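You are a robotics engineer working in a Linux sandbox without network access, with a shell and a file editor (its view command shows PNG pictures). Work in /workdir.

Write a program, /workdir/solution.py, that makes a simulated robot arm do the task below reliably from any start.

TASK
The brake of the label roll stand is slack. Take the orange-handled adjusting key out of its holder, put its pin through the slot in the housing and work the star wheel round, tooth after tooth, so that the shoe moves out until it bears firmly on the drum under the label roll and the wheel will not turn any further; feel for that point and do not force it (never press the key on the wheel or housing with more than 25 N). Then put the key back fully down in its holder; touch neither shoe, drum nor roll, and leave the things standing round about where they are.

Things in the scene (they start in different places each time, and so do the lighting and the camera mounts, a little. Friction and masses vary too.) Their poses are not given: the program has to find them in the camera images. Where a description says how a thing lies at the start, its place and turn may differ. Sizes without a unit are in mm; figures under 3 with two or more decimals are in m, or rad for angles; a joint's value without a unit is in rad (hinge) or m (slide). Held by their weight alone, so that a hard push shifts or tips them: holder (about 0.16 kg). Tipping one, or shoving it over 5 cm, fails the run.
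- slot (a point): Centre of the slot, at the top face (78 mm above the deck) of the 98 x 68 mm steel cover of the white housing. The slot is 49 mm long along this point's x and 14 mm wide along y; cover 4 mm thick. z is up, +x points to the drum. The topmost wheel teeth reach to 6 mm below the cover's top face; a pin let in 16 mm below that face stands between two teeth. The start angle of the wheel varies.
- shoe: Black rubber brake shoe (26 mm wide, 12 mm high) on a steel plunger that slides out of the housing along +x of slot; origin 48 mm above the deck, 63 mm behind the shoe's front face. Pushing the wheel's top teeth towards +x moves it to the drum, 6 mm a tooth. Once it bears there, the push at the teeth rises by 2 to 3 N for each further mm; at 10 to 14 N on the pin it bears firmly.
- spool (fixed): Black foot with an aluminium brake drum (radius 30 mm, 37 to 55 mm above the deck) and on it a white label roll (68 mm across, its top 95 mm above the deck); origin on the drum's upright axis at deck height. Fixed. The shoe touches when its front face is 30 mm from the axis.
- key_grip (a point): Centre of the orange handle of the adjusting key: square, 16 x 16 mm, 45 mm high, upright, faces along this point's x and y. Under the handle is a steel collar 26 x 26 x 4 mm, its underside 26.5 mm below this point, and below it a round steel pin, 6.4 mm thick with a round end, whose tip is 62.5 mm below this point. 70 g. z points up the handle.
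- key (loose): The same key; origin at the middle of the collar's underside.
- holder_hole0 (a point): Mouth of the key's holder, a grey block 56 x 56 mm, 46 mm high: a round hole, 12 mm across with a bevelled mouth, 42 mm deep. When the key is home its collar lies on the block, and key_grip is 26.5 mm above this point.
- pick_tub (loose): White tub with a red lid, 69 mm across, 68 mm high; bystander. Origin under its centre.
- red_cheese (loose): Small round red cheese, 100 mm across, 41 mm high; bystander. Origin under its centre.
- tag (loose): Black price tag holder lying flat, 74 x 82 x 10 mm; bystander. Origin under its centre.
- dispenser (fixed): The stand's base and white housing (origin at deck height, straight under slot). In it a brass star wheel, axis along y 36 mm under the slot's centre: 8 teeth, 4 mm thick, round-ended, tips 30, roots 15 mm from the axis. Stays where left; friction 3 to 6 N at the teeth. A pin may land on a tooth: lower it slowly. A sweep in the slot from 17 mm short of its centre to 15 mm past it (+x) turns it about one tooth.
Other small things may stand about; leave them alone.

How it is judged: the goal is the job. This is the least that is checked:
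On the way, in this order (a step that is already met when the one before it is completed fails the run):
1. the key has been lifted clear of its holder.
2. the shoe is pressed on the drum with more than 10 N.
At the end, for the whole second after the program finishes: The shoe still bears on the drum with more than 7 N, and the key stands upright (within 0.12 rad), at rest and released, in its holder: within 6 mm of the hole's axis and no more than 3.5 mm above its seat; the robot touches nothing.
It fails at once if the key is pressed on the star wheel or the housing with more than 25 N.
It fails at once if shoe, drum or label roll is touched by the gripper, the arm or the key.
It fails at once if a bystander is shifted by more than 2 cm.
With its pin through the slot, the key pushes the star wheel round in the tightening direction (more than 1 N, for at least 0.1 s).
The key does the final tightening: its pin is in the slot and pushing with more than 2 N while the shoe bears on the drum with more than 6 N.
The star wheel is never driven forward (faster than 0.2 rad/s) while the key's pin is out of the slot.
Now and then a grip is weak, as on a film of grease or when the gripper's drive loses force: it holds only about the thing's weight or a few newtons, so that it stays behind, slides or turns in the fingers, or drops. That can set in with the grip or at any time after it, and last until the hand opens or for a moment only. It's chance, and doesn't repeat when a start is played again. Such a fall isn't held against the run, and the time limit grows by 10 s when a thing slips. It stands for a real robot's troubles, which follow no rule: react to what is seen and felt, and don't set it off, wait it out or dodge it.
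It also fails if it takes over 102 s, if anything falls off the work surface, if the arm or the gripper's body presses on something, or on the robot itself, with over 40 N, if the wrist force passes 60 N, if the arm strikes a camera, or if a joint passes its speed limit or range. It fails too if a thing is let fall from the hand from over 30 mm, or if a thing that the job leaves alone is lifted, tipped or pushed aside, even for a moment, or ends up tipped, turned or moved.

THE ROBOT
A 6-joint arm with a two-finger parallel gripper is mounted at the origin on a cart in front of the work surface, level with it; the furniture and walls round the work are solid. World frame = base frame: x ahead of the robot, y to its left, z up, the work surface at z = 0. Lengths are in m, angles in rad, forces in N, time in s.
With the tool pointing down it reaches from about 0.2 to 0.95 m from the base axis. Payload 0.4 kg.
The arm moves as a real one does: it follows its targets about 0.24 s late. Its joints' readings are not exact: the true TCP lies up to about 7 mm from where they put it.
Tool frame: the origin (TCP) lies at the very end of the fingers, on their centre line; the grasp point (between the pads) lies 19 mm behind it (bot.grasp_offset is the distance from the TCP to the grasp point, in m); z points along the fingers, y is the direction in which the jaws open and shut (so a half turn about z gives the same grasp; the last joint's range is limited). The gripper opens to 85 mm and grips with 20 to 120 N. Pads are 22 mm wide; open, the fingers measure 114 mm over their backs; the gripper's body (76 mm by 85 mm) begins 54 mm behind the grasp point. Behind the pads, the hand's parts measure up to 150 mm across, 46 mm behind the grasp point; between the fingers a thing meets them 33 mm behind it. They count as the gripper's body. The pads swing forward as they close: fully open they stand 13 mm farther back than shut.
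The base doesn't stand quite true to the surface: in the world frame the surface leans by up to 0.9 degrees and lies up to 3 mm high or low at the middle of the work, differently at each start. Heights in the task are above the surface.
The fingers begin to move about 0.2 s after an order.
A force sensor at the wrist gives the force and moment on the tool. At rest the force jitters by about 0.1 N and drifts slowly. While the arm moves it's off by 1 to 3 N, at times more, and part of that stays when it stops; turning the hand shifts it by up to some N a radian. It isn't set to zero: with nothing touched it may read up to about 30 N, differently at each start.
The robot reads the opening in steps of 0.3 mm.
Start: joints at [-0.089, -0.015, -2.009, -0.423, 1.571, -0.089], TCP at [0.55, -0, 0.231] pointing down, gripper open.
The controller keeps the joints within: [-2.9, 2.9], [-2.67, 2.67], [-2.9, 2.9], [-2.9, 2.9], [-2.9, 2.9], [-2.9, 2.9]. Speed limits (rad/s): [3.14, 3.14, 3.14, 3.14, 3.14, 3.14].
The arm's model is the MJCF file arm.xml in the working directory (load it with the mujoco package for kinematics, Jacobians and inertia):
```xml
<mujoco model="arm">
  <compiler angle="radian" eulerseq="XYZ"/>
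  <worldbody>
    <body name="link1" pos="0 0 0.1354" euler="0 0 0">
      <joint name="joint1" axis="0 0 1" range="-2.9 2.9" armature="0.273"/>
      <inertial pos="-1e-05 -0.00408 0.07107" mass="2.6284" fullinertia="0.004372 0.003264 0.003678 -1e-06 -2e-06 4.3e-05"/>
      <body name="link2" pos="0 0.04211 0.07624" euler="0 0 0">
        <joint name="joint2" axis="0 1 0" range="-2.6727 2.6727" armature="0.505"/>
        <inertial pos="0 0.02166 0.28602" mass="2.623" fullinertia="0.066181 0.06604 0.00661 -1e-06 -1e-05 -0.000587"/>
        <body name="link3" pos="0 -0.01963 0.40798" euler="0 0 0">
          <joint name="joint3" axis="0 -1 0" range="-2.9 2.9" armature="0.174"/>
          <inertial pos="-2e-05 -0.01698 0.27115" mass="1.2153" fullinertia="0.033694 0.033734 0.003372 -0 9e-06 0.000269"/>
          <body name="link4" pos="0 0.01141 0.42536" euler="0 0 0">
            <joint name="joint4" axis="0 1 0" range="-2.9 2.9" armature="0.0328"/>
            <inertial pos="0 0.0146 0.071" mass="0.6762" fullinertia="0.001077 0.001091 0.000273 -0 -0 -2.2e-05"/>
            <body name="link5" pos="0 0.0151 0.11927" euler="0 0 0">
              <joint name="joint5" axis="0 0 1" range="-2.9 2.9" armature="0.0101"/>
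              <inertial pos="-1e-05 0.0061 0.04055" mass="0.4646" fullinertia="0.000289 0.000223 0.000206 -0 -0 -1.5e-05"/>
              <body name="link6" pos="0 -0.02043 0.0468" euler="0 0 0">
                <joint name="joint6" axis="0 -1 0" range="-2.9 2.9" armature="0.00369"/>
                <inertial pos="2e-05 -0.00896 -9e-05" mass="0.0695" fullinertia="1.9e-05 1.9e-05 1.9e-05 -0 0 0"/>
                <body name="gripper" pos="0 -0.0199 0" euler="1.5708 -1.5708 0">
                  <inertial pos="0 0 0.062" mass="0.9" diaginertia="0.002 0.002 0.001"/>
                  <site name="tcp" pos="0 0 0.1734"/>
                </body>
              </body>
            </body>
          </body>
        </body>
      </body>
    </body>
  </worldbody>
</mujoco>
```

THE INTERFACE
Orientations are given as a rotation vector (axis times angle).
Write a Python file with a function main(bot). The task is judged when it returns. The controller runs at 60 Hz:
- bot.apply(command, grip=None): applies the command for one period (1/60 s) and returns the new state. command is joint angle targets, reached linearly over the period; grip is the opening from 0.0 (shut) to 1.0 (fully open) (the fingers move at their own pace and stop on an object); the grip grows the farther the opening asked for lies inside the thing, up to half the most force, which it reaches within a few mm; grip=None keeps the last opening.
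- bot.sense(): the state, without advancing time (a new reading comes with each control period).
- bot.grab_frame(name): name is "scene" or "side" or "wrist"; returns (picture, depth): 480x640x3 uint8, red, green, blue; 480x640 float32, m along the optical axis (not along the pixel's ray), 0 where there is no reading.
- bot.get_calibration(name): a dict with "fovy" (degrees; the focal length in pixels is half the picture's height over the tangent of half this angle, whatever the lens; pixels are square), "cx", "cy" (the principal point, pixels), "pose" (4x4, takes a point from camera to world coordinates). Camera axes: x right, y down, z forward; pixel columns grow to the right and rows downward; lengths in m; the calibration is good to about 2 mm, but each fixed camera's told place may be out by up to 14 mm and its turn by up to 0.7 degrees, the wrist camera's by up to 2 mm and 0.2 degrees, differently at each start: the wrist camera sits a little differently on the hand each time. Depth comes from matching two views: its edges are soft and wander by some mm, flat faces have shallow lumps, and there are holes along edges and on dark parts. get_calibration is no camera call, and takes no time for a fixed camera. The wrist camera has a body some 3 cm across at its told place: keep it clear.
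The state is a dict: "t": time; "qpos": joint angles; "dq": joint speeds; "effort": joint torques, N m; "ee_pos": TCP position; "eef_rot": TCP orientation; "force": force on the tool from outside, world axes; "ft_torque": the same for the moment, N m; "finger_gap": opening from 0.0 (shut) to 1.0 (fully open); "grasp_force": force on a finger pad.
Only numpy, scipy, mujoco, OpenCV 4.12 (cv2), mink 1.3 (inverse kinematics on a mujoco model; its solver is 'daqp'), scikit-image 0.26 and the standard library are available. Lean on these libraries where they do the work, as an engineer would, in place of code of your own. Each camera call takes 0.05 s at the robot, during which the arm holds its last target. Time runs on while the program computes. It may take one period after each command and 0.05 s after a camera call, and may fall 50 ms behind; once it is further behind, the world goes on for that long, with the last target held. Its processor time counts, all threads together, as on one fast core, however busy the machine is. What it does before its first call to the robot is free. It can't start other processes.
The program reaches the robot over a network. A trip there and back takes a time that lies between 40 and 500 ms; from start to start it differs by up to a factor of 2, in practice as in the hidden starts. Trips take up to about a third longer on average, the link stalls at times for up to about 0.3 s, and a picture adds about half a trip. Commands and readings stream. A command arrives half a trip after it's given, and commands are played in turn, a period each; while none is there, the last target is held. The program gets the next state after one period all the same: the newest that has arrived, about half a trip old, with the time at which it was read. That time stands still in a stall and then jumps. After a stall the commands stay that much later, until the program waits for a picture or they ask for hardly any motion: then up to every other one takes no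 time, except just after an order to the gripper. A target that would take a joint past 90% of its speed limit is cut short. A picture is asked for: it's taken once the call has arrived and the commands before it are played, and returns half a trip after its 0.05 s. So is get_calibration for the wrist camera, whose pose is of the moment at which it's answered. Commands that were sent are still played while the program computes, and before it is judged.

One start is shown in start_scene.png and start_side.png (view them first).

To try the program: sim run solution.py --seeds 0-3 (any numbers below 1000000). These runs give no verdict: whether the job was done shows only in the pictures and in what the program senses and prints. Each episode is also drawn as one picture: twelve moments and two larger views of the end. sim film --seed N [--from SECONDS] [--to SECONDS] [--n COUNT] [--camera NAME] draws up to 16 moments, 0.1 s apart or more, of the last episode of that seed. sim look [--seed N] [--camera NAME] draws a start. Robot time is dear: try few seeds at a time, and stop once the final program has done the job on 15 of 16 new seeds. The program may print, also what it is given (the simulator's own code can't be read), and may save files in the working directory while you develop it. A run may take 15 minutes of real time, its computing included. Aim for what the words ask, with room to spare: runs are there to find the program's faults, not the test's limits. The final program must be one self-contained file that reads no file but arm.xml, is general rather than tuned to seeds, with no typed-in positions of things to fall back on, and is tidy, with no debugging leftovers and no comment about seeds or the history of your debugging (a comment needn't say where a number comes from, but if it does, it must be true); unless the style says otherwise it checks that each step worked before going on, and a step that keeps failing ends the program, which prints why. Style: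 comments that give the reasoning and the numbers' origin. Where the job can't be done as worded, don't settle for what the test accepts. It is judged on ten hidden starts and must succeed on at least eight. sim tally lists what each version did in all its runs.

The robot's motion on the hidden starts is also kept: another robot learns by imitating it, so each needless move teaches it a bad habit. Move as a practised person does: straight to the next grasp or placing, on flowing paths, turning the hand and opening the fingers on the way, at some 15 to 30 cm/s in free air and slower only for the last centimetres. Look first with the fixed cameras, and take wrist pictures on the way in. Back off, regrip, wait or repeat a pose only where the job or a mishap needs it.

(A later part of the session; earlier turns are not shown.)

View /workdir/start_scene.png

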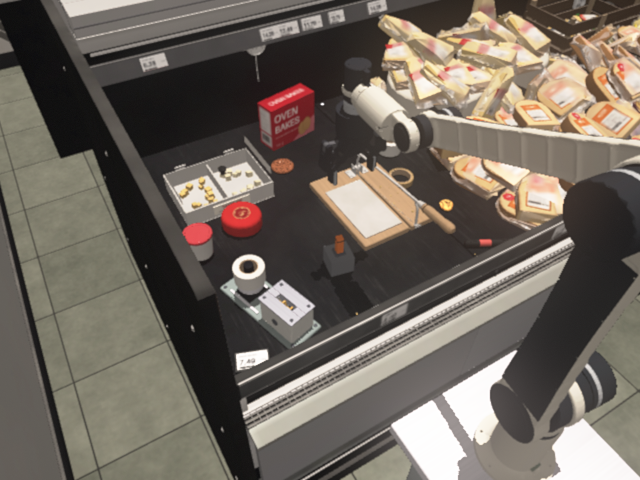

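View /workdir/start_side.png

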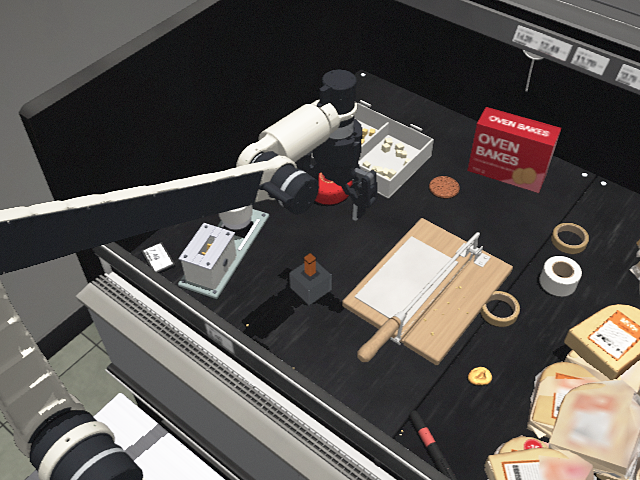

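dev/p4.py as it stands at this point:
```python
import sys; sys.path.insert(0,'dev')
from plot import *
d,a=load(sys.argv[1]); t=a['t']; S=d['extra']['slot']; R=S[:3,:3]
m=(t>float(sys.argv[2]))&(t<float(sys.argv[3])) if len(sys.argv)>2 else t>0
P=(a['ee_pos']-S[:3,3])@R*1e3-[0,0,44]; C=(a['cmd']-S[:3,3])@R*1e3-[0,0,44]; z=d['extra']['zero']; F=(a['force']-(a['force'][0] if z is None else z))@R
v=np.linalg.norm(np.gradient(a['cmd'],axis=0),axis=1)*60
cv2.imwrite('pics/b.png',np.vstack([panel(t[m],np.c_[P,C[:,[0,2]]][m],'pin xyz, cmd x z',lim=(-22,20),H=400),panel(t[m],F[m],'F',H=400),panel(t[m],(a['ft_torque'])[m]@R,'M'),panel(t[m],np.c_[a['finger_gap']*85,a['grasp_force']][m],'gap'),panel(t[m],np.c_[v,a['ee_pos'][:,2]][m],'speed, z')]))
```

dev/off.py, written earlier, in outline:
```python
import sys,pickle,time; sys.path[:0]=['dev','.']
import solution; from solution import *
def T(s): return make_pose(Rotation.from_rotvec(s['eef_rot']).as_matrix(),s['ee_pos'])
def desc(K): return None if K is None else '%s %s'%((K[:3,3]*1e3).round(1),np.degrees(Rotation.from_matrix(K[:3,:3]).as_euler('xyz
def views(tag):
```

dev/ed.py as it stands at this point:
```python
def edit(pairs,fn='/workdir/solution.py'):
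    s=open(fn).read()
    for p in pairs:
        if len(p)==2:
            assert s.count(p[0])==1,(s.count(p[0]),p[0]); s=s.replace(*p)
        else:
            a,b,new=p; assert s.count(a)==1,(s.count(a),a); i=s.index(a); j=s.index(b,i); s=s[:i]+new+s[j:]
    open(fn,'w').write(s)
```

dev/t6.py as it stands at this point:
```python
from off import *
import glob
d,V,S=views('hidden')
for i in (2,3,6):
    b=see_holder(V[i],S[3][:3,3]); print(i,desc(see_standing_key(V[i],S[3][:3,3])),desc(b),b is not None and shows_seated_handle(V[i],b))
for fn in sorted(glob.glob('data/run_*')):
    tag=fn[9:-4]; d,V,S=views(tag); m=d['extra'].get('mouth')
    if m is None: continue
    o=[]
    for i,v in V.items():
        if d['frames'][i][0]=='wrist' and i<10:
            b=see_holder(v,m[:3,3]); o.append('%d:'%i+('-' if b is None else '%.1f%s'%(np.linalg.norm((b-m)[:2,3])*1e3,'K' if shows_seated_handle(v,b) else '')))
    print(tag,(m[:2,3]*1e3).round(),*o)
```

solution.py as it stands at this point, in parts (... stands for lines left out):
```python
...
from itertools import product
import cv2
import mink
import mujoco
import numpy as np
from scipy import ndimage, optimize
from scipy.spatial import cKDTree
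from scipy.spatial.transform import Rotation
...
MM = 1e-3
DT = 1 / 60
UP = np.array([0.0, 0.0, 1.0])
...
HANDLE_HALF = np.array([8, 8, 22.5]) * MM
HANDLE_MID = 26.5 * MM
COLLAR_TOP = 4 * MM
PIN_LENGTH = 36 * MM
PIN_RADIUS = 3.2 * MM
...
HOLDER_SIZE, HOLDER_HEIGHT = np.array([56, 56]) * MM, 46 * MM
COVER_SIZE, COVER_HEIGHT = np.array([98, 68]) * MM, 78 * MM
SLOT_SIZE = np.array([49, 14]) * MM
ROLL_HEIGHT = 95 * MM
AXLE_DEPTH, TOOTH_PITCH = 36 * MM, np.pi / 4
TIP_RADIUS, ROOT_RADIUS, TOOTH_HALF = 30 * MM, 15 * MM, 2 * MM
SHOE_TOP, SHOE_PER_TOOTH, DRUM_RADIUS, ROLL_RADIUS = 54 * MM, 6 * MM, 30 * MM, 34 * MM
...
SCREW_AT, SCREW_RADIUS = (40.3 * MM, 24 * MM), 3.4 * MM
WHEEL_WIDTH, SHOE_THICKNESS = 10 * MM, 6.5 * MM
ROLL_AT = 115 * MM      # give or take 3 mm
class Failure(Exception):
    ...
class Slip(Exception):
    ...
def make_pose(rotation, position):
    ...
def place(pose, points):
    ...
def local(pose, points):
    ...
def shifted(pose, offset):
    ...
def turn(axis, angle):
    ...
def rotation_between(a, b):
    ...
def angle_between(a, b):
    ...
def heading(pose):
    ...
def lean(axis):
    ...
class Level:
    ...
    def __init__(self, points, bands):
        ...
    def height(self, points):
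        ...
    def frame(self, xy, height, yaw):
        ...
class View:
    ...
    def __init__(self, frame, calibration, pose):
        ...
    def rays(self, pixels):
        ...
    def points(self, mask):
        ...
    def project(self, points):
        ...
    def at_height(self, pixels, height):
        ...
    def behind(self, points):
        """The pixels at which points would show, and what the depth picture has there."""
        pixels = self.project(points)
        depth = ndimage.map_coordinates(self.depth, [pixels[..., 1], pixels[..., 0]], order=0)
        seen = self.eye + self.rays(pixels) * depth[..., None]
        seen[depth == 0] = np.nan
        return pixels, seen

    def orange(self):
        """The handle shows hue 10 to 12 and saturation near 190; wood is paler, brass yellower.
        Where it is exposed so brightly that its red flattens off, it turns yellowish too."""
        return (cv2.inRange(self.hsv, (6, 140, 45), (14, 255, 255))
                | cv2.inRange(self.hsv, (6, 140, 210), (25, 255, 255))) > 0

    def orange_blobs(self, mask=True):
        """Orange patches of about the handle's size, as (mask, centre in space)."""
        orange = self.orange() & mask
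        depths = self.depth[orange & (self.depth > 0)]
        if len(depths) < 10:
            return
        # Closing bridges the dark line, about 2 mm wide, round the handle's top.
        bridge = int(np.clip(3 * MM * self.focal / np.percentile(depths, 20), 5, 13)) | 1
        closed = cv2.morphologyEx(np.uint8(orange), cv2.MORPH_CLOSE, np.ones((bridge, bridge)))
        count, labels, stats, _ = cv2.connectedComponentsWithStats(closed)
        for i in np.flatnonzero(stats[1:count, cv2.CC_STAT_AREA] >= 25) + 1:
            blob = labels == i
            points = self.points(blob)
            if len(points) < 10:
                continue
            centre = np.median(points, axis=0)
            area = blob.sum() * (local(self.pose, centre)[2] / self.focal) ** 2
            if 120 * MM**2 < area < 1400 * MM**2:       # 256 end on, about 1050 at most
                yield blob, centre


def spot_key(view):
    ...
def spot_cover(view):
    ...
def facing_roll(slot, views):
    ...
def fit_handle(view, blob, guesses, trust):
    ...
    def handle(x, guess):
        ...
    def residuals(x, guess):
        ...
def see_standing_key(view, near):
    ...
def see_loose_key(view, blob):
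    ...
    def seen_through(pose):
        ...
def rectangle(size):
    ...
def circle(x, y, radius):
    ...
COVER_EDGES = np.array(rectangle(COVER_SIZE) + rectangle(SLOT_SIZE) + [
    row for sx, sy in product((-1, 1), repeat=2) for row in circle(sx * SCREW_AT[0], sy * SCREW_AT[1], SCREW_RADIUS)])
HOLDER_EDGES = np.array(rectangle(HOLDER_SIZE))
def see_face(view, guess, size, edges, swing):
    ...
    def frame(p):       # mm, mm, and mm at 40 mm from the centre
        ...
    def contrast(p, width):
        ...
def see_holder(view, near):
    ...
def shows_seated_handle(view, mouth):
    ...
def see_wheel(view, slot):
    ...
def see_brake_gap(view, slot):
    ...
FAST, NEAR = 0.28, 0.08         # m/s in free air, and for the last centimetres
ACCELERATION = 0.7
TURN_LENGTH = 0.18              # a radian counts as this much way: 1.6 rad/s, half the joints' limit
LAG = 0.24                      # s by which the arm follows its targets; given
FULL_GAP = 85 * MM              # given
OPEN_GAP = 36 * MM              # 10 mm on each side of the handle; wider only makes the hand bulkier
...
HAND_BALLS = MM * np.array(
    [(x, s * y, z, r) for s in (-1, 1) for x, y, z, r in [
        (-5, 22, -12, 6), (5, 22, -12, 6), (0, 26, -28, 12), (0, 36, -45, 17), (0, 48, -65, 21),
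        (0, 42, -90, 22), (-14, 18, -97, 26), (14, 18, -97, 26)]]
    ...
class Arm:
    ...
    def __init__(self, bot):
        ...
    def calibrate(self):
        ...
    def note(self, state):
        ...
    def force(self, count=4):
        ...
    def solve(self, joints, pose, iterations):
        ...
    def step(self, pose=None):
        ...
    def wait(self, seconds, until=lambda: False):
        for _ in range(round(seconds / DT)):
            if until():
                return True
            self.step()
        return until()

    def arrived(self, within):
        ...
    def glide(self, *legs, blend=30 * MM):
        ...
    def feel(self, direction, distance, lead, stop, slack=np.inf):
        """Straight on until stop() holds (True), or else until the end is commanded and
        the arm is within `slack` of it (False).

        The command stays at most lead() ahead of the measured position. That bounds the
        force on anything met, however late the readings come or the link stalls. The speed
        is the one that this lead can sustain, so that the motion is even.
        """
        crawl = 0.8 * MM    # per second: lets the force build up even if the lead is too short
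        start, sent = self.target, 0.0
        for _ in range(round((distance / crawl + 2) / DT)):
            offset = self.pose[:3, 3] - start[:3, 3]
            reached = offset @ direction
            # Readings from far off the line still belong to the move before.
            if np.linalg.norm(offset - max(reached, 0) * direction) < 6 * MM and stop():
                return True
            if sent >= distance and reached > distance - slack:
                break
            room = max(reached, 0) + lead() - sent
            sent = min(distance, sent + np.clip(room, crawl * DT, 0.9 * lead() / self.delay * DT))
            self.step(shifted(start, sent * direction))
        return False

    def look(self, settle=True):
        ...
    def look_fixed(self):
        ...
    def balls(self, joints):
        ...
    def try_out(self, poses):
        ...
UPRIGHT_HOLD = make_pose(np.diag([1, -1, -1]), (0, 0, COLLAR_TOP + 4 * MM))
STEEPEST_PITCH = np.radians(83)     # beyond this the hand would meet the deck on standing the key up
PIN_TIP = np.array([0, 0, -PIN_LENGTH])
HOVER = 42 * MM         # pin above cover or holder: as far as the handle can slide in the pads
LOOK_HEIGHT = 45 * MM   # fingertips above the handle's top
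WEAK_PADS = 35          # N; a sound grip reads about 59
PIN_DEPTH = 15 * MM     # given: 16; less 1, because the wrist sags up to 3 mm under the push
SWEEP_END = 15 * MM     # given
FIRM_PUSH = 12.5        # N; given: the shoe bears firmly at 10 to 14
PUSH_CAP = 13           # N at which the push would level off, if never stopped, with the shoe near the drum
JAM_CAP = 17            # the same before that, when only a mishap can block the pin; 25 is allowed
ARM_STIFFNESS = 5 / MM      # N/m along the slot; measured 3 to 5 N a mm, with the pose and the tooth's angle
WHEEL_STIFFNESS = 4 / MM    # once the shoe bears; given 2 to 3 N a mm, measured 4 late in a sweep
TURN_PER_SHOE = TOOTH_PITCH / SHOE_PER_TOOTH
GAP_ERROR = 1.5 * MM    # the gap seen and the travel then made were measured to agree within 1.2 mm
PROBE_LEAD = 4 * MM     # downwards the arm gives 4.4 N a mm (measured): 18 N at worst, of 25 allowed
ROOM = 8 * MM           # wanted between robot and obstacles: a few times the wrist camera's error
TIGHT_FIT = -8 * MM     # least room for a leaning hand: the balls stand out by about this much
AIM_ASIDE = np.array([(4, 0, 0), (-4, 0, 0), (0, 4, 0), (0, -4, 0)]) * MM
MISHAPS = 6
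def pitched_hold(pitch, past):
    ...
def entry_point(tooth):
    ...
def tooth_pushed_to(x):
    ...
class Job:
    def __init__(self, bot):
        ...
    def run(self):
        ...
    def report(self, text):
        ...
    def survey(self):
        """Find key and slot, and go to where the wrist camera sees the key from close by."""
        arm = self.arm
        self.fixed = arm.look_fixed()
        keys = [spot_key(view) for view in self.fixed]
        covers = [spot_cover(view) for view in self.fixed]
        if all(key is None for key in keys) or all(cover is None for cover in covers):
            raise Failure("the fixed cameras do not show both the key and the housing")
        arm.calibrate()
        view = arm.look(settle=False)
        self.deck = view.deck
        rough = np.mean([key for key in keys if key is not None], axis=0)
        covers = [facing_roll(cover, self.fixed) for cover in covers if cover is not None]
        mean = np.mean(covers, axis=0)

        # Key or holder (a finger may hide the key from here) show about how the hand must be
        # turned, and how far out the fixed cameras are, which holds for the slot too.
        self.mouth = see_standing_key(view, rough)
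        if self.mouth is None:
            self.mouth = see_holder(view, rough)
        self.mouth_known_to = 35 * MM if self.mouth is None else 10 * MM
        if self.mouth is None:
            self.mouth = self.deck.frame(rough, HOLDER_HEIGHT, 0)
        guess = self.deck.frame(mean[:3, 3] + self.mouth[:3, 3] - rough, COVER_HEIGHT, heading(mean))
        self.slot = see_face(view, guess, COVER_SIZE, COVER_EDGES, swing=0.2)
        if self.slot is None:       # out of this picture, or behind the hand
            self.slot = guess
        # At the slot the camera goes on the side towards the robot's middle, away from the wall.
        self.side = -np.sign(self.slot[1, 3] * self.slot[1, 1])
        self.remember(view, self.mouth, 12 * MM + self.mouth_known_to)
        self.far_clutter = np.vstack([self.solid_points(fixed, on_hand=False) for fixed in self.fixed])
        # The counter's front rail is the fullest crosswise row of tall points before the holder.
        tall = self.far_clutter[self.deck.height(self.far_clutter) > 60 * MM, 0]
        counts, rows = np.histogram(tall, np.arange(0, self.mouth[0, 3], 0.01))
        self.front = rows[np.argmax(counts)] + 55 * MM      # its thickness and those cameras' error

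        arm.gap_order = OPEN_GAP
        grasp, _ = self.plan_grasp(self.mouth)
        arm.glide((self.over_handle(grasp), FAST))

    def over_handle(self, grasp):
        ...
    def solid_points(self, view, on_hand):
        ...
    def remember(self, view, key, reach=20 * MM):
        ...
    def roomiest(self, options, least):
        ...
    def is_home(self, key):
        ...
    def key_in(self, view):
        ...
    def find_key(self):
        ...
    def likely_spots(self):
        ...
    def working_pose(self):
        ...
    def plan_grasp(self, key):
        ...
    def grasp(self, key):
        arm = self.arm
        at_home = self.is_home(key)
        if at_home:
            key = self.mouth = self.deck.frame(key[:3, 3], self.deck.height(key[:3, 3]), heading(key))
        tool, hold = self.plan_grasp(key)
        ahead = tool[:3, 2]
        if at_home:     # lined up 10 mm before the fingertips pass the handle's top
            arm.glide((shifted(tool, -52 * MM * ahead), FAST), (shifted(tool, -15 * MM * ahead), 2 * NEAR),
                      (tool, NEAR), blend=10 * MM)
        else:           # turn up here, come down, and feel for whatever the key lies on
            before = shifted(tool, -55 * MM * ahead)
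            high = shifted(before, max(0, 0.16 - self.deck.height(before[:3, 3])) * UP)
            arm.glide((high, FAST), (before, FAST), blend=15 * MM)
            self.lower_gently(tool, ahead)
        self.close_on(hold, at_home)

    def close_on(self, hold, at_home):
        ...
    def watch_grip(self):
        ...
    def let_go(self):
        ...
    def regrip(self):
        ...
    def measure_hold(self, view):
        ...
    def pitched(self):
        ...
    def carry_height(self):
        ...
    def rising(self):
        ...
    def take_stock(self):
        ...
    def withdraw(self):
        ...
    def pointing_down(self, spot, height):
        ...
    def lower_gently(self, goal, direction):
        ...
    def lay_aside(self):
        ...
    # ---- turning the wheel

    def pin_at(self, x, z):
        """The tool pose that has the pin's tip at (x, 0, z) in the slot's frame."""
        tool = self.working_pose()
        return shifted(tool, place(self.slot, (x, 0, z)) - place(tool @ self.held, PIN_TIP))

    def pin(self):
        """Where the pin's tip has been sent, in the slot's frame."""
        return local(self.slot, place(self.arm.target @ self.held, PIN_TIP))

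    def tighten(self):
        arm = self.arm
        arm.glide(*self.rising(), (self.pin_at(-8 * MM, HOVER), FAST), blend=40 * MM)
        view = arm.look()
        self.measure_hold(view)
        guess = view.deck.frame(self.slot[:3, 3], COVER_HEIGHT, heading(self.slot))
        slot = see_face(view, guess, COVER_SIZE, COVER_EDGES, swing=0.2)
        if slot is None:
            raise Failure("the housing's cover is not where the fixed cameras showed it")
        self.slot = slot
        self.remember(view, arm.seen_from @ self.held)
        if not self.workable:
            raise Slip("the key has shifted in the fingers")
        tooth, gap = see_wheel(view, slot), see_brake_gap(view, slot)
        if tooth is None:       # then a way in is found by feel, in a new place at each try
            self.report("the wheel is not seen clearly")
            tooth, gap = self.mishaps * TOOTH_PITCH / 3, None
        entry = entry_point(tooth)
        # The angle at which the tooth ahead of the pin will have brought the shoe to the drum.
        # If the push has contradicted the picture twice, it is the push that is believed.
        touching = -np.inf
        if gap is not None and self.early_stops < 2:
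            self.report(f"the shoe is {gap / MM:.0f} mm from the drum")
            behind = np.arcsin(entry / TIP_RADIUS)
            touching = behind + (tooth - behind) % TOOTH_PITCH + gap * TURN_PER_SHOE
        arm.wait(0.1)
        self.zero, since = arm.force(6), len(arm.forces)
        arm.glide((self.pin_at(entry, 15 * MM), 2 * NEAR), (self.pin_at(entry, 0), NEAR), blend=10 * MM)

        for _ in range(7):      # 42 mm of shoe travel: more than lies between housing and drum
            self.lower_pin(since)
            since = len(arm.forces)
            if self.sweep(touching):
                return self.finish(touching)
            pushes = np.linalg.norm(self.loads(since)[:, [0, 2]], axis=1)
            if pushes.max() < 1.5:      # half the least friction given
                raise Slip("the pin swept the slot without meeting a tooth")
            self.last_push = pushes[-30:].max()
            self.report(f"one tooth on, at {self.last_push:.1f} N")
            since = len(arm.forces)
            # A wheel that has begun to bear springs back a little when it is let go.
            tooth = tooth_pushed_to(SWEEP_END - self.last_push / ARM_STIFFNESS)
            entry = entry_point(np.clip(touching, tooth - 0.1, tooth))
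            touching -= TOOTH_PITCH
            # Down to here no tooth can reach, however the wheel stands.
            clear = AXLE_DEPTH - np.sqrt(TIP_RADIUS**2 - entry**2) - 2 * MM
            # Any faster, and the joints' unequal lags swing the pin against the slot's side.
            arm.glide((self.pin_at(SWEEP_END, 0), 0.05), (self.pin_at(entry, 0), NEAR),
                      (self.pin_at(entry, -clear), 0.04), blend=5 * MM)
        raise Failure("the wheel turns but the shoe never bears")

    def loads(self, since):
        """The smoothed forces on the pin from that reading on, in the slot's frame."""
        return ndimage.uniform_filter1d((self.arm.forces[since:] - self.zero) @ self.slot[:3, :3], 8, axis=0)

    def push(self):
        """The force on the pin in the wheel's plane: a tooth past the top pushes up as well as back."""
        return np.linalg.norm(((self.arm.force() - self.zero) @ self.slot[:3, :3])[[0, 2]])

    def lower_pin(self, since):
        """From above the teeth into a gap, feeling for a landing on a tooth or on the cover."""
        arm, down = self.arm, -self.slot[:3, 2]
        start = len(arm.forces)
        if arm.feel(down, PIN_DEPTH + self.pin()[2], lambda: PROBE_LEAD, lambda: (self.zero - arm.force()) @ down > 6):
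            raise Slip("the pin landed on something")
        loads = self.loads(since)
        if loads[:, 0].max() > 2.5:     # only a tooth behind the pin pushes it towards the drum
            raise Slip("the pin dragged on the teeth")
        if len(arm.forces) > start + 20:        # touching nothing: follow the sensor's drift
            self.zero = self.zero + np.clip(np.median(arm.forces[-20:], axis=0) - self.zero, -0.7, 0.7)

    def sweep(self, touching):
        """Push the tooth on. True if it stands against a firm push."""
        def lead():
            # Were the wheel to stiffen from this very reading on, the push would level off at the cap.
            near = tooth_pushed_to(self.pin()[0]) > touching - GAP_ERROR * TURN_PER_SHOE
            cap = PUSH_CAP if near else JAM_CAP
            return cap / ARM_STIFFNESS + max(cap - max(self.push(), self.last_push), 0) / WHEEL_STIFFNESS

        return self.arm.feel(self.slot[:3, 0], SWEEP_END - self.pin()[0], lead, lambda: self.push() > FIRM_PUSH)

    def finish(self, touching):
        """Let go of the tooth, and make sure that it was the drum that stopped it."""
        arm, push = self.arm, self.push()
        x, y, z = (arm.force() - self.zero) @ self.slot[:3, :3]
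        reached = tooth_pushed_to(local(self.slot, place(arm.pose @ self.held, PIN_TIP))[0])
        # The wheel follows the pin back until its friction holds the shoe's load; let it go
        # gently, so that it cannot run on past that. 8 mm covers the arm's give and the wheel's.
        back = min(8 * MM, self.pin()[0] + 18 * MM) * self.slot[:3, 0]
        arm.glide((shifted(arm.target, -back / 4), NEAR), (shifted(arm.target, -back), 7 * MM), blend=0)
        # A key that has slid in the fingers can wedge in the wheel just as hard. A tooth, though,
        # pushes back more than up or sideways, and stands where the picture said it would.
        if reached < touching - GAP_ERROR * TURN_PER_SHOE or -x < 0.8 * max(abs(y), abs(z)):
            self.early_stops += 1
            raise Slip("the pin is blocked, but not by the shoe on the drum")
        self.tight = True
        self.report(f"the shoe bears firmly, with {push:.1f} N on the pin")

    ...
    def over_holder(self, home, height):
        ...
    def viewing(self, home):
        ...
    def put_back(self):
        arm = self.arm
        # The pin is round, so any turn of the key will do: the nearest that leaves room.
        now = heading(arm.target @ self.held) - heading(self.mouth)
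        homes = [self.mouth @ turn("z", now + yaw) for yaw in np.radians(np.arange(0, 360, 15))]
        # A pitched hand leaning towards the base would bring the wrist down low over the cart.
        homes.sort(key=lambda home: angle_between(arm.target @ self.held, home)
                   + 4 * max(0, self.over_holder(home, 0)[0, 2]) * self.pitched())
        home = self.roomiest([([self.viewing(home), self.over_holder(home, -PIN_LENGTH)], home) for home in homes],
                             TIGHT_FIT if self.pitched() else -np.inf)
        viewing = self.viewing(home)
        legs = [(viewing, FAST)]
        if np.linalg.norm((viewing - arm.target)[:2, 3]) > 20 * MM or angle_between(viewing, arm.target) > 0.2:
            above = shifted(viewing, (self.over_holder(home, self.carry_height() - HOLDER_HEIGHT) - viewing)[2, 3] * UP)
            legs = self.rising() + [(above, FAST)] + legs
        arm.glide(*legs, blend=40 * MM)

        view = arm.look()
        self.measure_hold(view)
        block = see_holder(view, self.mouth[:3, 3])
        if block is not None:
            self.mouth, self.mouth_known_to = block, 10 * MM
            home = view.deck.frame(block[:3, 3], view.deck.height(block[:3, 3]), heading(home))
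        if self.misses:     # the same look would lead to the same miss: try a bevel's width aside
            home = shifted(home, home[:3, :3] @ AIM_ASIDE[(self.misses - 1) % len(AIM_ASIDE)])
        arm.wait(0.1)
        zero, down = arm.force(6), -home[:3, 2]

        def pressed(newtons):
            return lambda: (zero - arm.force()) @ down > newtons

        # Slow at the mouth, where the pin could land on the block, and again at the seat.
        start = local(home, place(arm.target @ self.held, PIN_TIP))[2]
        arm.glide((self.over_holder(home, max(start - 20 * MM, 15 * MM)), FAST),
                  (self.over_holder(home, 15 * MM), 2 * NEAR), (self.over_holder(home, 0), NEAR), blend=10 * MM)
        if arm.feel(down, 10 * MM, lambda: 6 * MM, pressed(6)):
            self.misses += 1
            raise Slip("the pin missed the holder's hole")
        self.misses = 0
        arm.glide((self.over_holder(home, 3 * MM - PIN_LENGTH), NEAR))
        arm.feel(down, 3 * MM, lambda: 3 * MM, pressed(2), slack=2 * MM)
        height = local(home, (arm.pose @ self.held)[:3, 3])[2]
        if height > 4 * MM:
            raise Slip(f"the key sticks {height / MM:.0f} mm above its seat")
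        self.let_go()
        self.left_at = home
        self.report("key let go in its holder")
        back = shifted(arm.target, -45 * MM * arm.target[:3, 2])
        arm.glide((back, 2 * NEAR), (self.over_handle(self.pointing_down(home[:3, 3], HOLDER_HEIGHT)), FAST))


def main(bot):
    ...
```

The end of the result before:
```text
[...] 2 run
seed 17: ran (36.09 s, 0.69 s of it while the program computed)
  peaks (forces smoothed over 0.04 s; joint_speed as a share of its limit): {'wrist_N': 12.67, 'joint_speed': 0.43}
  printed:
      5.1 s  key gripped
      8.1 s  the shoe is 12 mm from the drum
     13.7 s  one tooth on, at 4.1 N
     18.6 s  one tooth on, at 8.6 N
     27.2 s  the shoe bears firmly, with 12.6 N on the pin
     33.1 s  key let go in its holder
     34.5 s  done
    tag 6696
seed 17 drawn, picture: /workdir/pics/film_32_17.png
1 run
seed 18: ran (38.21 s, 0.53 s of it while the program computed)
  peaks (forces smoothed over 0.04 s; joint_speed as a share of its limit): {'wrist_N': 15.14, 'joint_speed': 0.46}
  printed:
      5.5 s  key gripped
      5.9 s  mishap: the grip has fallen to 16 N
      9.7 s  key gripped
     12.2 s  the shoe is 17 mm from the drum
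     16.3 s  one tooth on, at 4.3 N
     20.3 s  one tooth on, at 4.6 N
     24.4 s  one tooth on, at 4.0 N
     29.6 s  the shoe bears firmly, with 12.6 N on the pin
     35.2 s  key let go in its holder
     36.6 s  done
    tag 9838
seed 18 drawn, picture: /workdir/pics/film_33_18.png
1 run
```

```bash
cd /workdir; python dev/p4.py 4738 14 32; cat > dev/t11.py <<'E'
from off import *
d,V,S=views('drop4'); v=V[11]
b,c=list(v.orange_blobs())[-1]
K,m=fit_handle(v,b,[S[11]@pitched_hold(np.radians(45),.006)],np.array([.05,10,.2]))
a=draw(v,K,c=c,r=110,z=4); u=v.project(c).astype(int)
sl=np.s_[u[1]-110:u[1]+110,u[0]-110:u[0]+110]
z=cv2.applyColorMap((np.clip((v.depth-.09)/.09,0,1)*255).astype(np.uint8),cv2.COLORMAP_TURBO); cv2.drawContours(z,cv2.findContours(b.astype(np.uint8),0,1)[0],-1,(255,255,255),1)
cv2.imwrite('pics/a.png',np.hstack([a,cv2.resize(z[sl],None,fx=4,fy=4,interpolation=0)]))
E
python dev/t11.py
```

View /workdir/pics/a.png

View /workdir/pics/b.png

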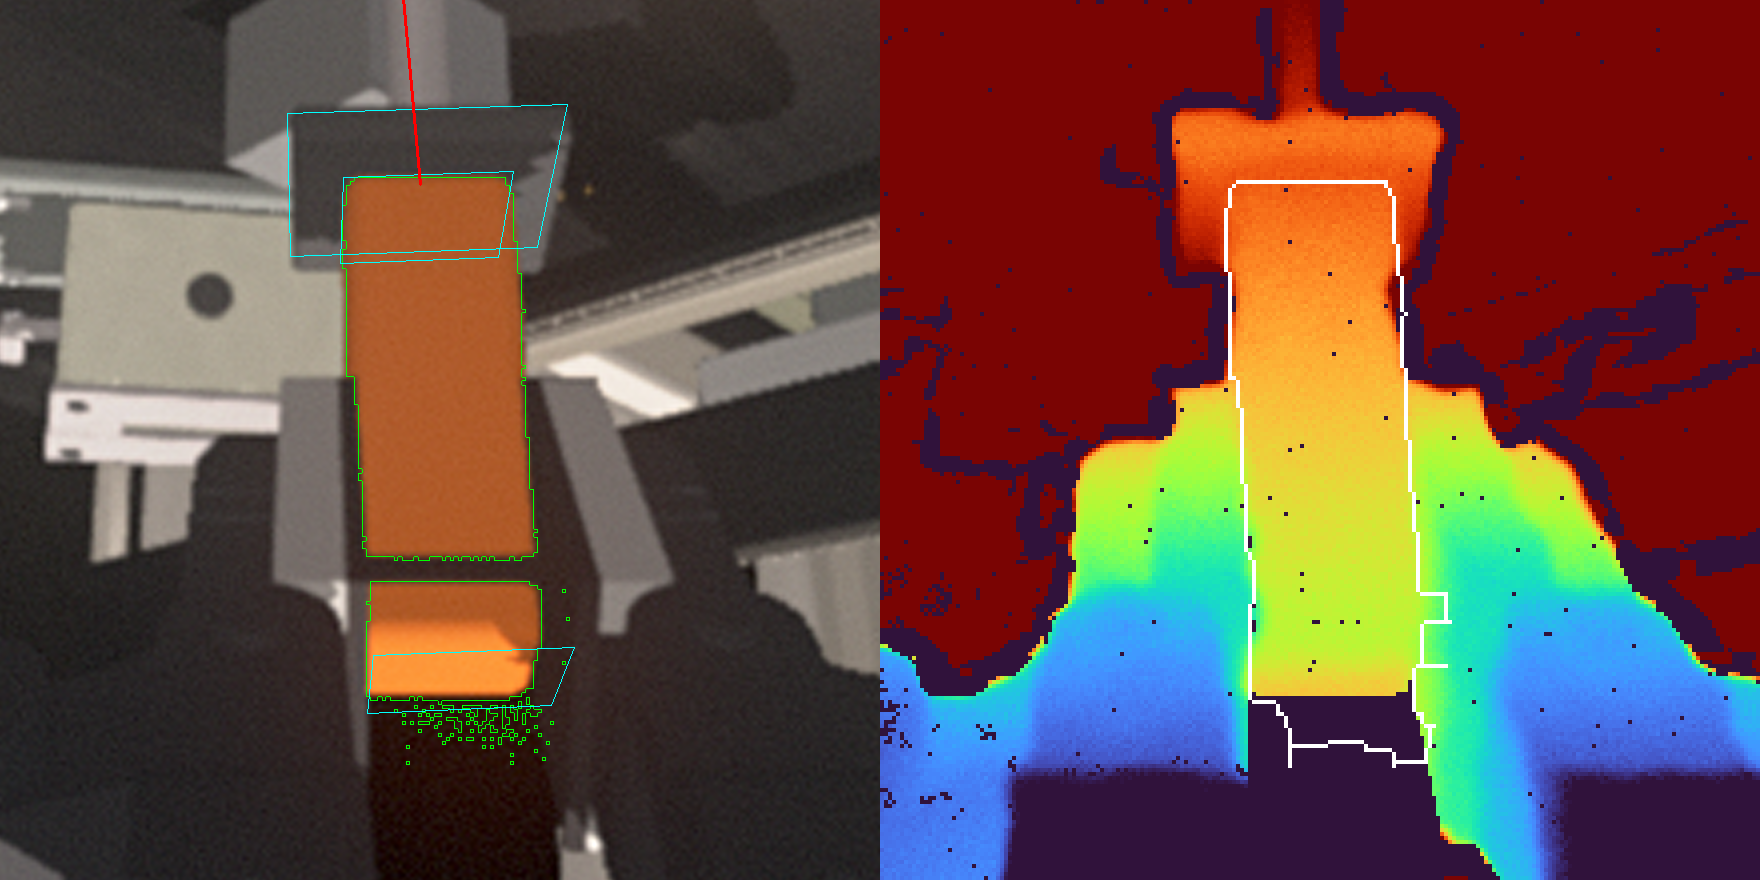

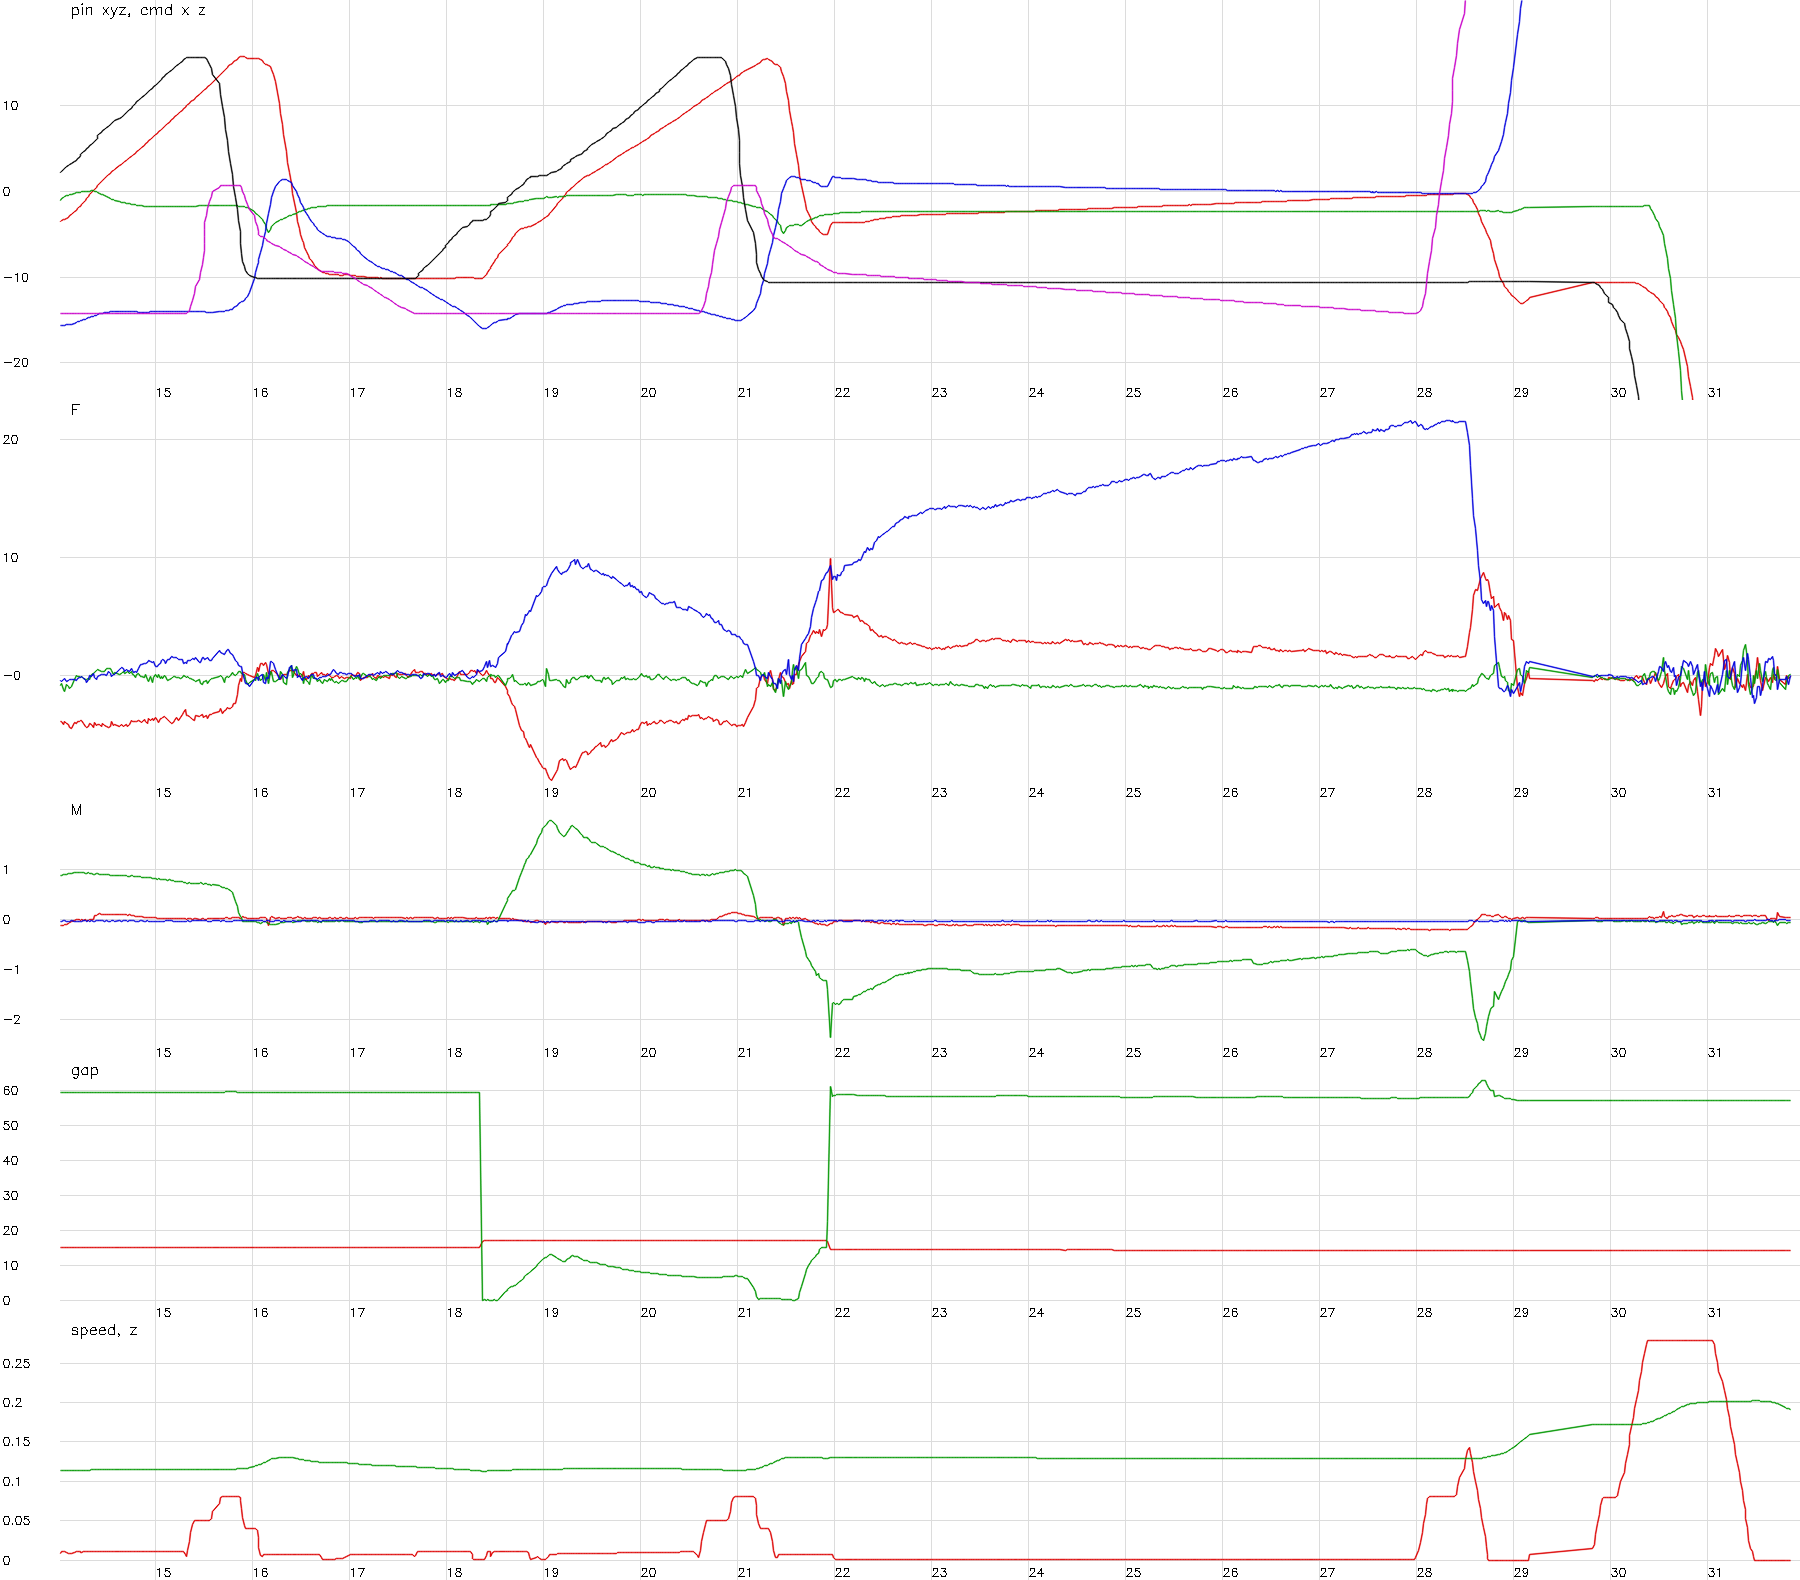

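```bash
cd /workdir; python - <<'E'
import sys; sys.path.insert(0,'dev')
from ed import edit
edit([
("            offset = self.pose[:3, 3] - start","                return True\n            if sent",'''            reached = (self.pose[:3, 3] - start[:3, 3]) @ direction
            if stop():
'''),
("    def lower_pin","        if len(arm.forces) > start",'''    def lower_pin(self, since):
        """From above the teeth into a gap, feeling for a landing on a tooth or on the cover."""
        def blocked():
            loads = self.loads(since)
            # Only a tooth behind the pin pushes it towards the drum: the pin hangs too low.
            # An upward push from the slot's far end is a late reading of the last sweep.
            return loads[:, 0].max() > 3 or (loads[-1, 2] > 6 and self.pin(arm.pose)[0] < 6 * MM)

        arm, start = self.arm, len(self.arm.forces)
        if arm.feel(-self.slot[:3, 2], PIN_DEPTH + self.pin(arm.target)[2], lambda: PROBE_LEAD, blocked):
            raise Slip("the pin met something on its way into the gap")
'''),
("    def pin(self):","    def tighten",'''    def pin(self, tool):
        """The pin's tip in the slot's frame, for a pose of the tool."""
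        return local(self.slot, place(tool @ self.held, PIN_TIP))

'''),
("        def lead():\n","        def lead():\n"),
("tooth_pushed_to(self.pin()[0]) > touching","tooth_pushed_to(self.pin(arm.target)[0]) > touching"),
("        return self.arm.feel(self.slot[:3, 0], SWEEP_END - self.pin()[0],","        arm = self.arm\n        return arm.feel(self.slot[:3, 0], SWEEP_END - self.pin(arm.target)[0],"),
("tooth_pushed_to(local(self.slot, place(arm.pose @ self.held, PIN_TIP))[0])","tooth_pushed_to(self.pin(arm.pose)[0])"),
("min(8 * MM, self.pin()[0] + 18 * MM)","min(8 * MM, self.pin(arm.target)[0] + 18 * MM)"),
("pressed(2), slack","pressed(4), slack"),
("    def orange(self):","    def orange_blobs",'''    def orange(self):
        """The handle shows hue 10 to 12 and saturation near 190; wood is paler, brass yellower.
        Where it is exposed so brightly that its red flattens off, it turns yellowish too."""
        mask = cv2.inRange(self.hsv, (6, 140, 62), (14, 255, 255)) | cv2.inRange(self.hsv, (6, 140, 210), (25, 255, 255))
        return cv2.morphologyEx(mask, cv2.MORPH_OPEN, np.ones((3, 3))) > 0      # without its glow's specks

'''),
])
E
cat > dev/t12.py <<'E'
from off import *
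import glob
for fn in sorted(glob.glob('data/run_*')):
    tag=fn[9:-4]; d,V,S=views(tag); o=[]; o2=[]
    if 'mouth' not in d['extra']: continue
    ks=[spot_key(V[i]) for i in (0,1)]; cs=[spot_cover(V[i]) for i in (0,1)]
    o.append('fix key '+' '.join('-' if k is None else '%d'%(np.linalg.norm(k[:2]-d['extra']['mouth'][:2,3])*1e3) for k in ks)+' cover '+' '.join('-' if k is None else '%d'%(np.linalg.norm(k[:2,3]-d['extra']['slot'][:2,3])*1e3) for k in cs)+' |')
    for i,v in V.items():
        if d['frames'][i][0]!='wrist' or i>11: continue
        if d['frames'][i][2]['grasp_force']>5:
            for b,c in v.orange_blobs():
                if np.linalg.norm(c-S[i][:3,3])<.05:
                    K,m=fit_handle(v,b,[S[i]@UPRIGHT_HOLD],np.array([.01,.05,.01])); s='u'
                    if m>5e-4: K,m=fit_handle(v,b,[S[i]@UPRIGHT_HOLD@turn('y',a) for a in (-1.1,-.8,-.4,0,.4,.8,1.1)],np.array([.05,10,.2])); s='p'
                    o.append('%d:%s%.2f/%.1f/V%d'%(i,s,m*1e3,np.degrees(rotation_between(S[i]@UPRIGHT_HOLD,K))@S[i][:3,1],np.percentile(v.hsv[...,2][cv2.erode(np.uint8(b&v.orange()),np.ones((5,5)))>0],3)))
        else:
            K=see_standing_key(v,d['extra']['mouth'][:3,3]); o.append('%d:%s'%(i,'-' if K is None else 'h%.1f'%(v.deck.height(K[:3,3])*1e3)))
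    print(tag,*o)
E
OMP_NUM_THREADS=1 python dev/t12.py
```

```text
1222 fix key 17 14 cover 3 - | 2:h46.0 3:h45.8 4:- 5:- 6:p0.29/-59.5/V190 7:h45.9 8:u0.26/-0.0/V123 9:u0.26/0.2/V141 10:h45.7
4377 fix key 6 1 cover 7 9 | 2:h45.6 3:h45.8 4:u0.30/-0.5/V151 5:u0.27/-0.4/V218 6:h46.0 7:u0.27/0.5/V148 8:h45.7 9:u0.32/0.1/V157 10:h45.9
4738 fix key 11 6 cover 13 15 | 2:- 3:h45.8 4:u0.31/-0.6/V112 5:u0.37/-5.1/V114 6:u0.36/-4.5/V133 7:- 8:u0.34/-0.5/V112 9:u0.28/-0.4/V114 10:-
4811 fix key 11 4 cover 9 11 | 2:h46.1 3:h46.3 4:h46.1 5:h46.1 6:u0.33/-0.3/V94 7:u0.30/-0.0/V106 8:h46.2
4880 fix key 11 6 cover 9 9 | 2:- 3:h45.9 4:u0.26/-0.2/V149 5:u0.29/-0.4/V141 6:h45.8
5291 fix key 6 9 cover 10 4 | 2:- 3:h46.1 4:u0.30/-0.1/V131 5:u0.28/-0.3/V173 6:h45.9
6134 fix key 19 14 cover 20 2 | 2:h45.7 3:h46.0 4:- 5:- 6:- 7:- 8:p0.57/120.9/V187 9:h45.9 10:u0.39/-0.3/V123 11:u0.33/-0.2/V143
6696 fix key 18 - cover 19 19 | 2:- 3:h45.8 4:u0.32/-0.2/V134 5:u0.23/-0.2/V129 6:-
6960 fix key 8 5 cover 18 13 | 2:h45.9 3:h46.0 4:u0.33/-0.2/V120 5:u0.33/0.1/V130 6:h46.2
7227 fix key 3 9 cover 9 - | 2:h45.5 3:h45.5 4:u0.35/-0.5/V145 5:u0.36/-0.6/V189
8188 fix key 14 - cover 20 10 | 2:- 3:h45.8 4:- 5:-
8706 fix key 17 6 cover 17 0 | 2:h45.6 3:h45.9 4:u0.33/-0.7/V129 5:- 6:- 7:- 10:- 11:p0.61/44.7/V240
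9436 fix key 9 10 cover 17 16 | 2:- 3:h45.6 4:u0.36/-0.6/V102 5:u0.35/-1.1/V116 6:h45.6
9767 fix key 6 16 cover 18 15 | 2:- 3:h46.1 4:u0.26/0.0/V158 5:u0.27/0.6/V157 6:h46.1
9838 fix key 6 18 cover 5 13 | 2:- 3:h45.6 4:u0.28/-0.3/V141 5:u0.27/-0.4/V140 6:-
9949 fix key 2 16 cover 7 19 | 2:- 3:- 4:u0.39/-0.2/V101 5:u0.34/0.0/V116 6:h46.1
drop1 fix key 9 6 cover 14 8 | 2:h46.3 3:h46.2 4:- 5:- 8:- 9:p0.64/-43.4/V117 10:p0.60/-43.1/V116 11:p0.62/-43.5/V116
drop2 fix key 16 12 cover 24 4 | 2:h45.9 3:h46.1 4:- 5:-
drop3 fix key 14 - cover 20 10 | 2:- 3:h45.8 4:- 5:-
drop4 fix key 17 7 cover 17 5 | 2:h45.6 3:h45.9 4:u0.30/-0.5/V129 5:- 6:- 7:- 10:- 11:u0.30/39.1/V169
hidden fix key 6 7 cover 8 20 | 2:- 3:- 6:- 7:- 8:-
jam fix key 17 7 cover 17 4 | 2:h45.7 3:h45.7 4:u0.32/-0.4/V129 5:- 8:- 9:p0.31/-135.4/V169 10:h45.9
```

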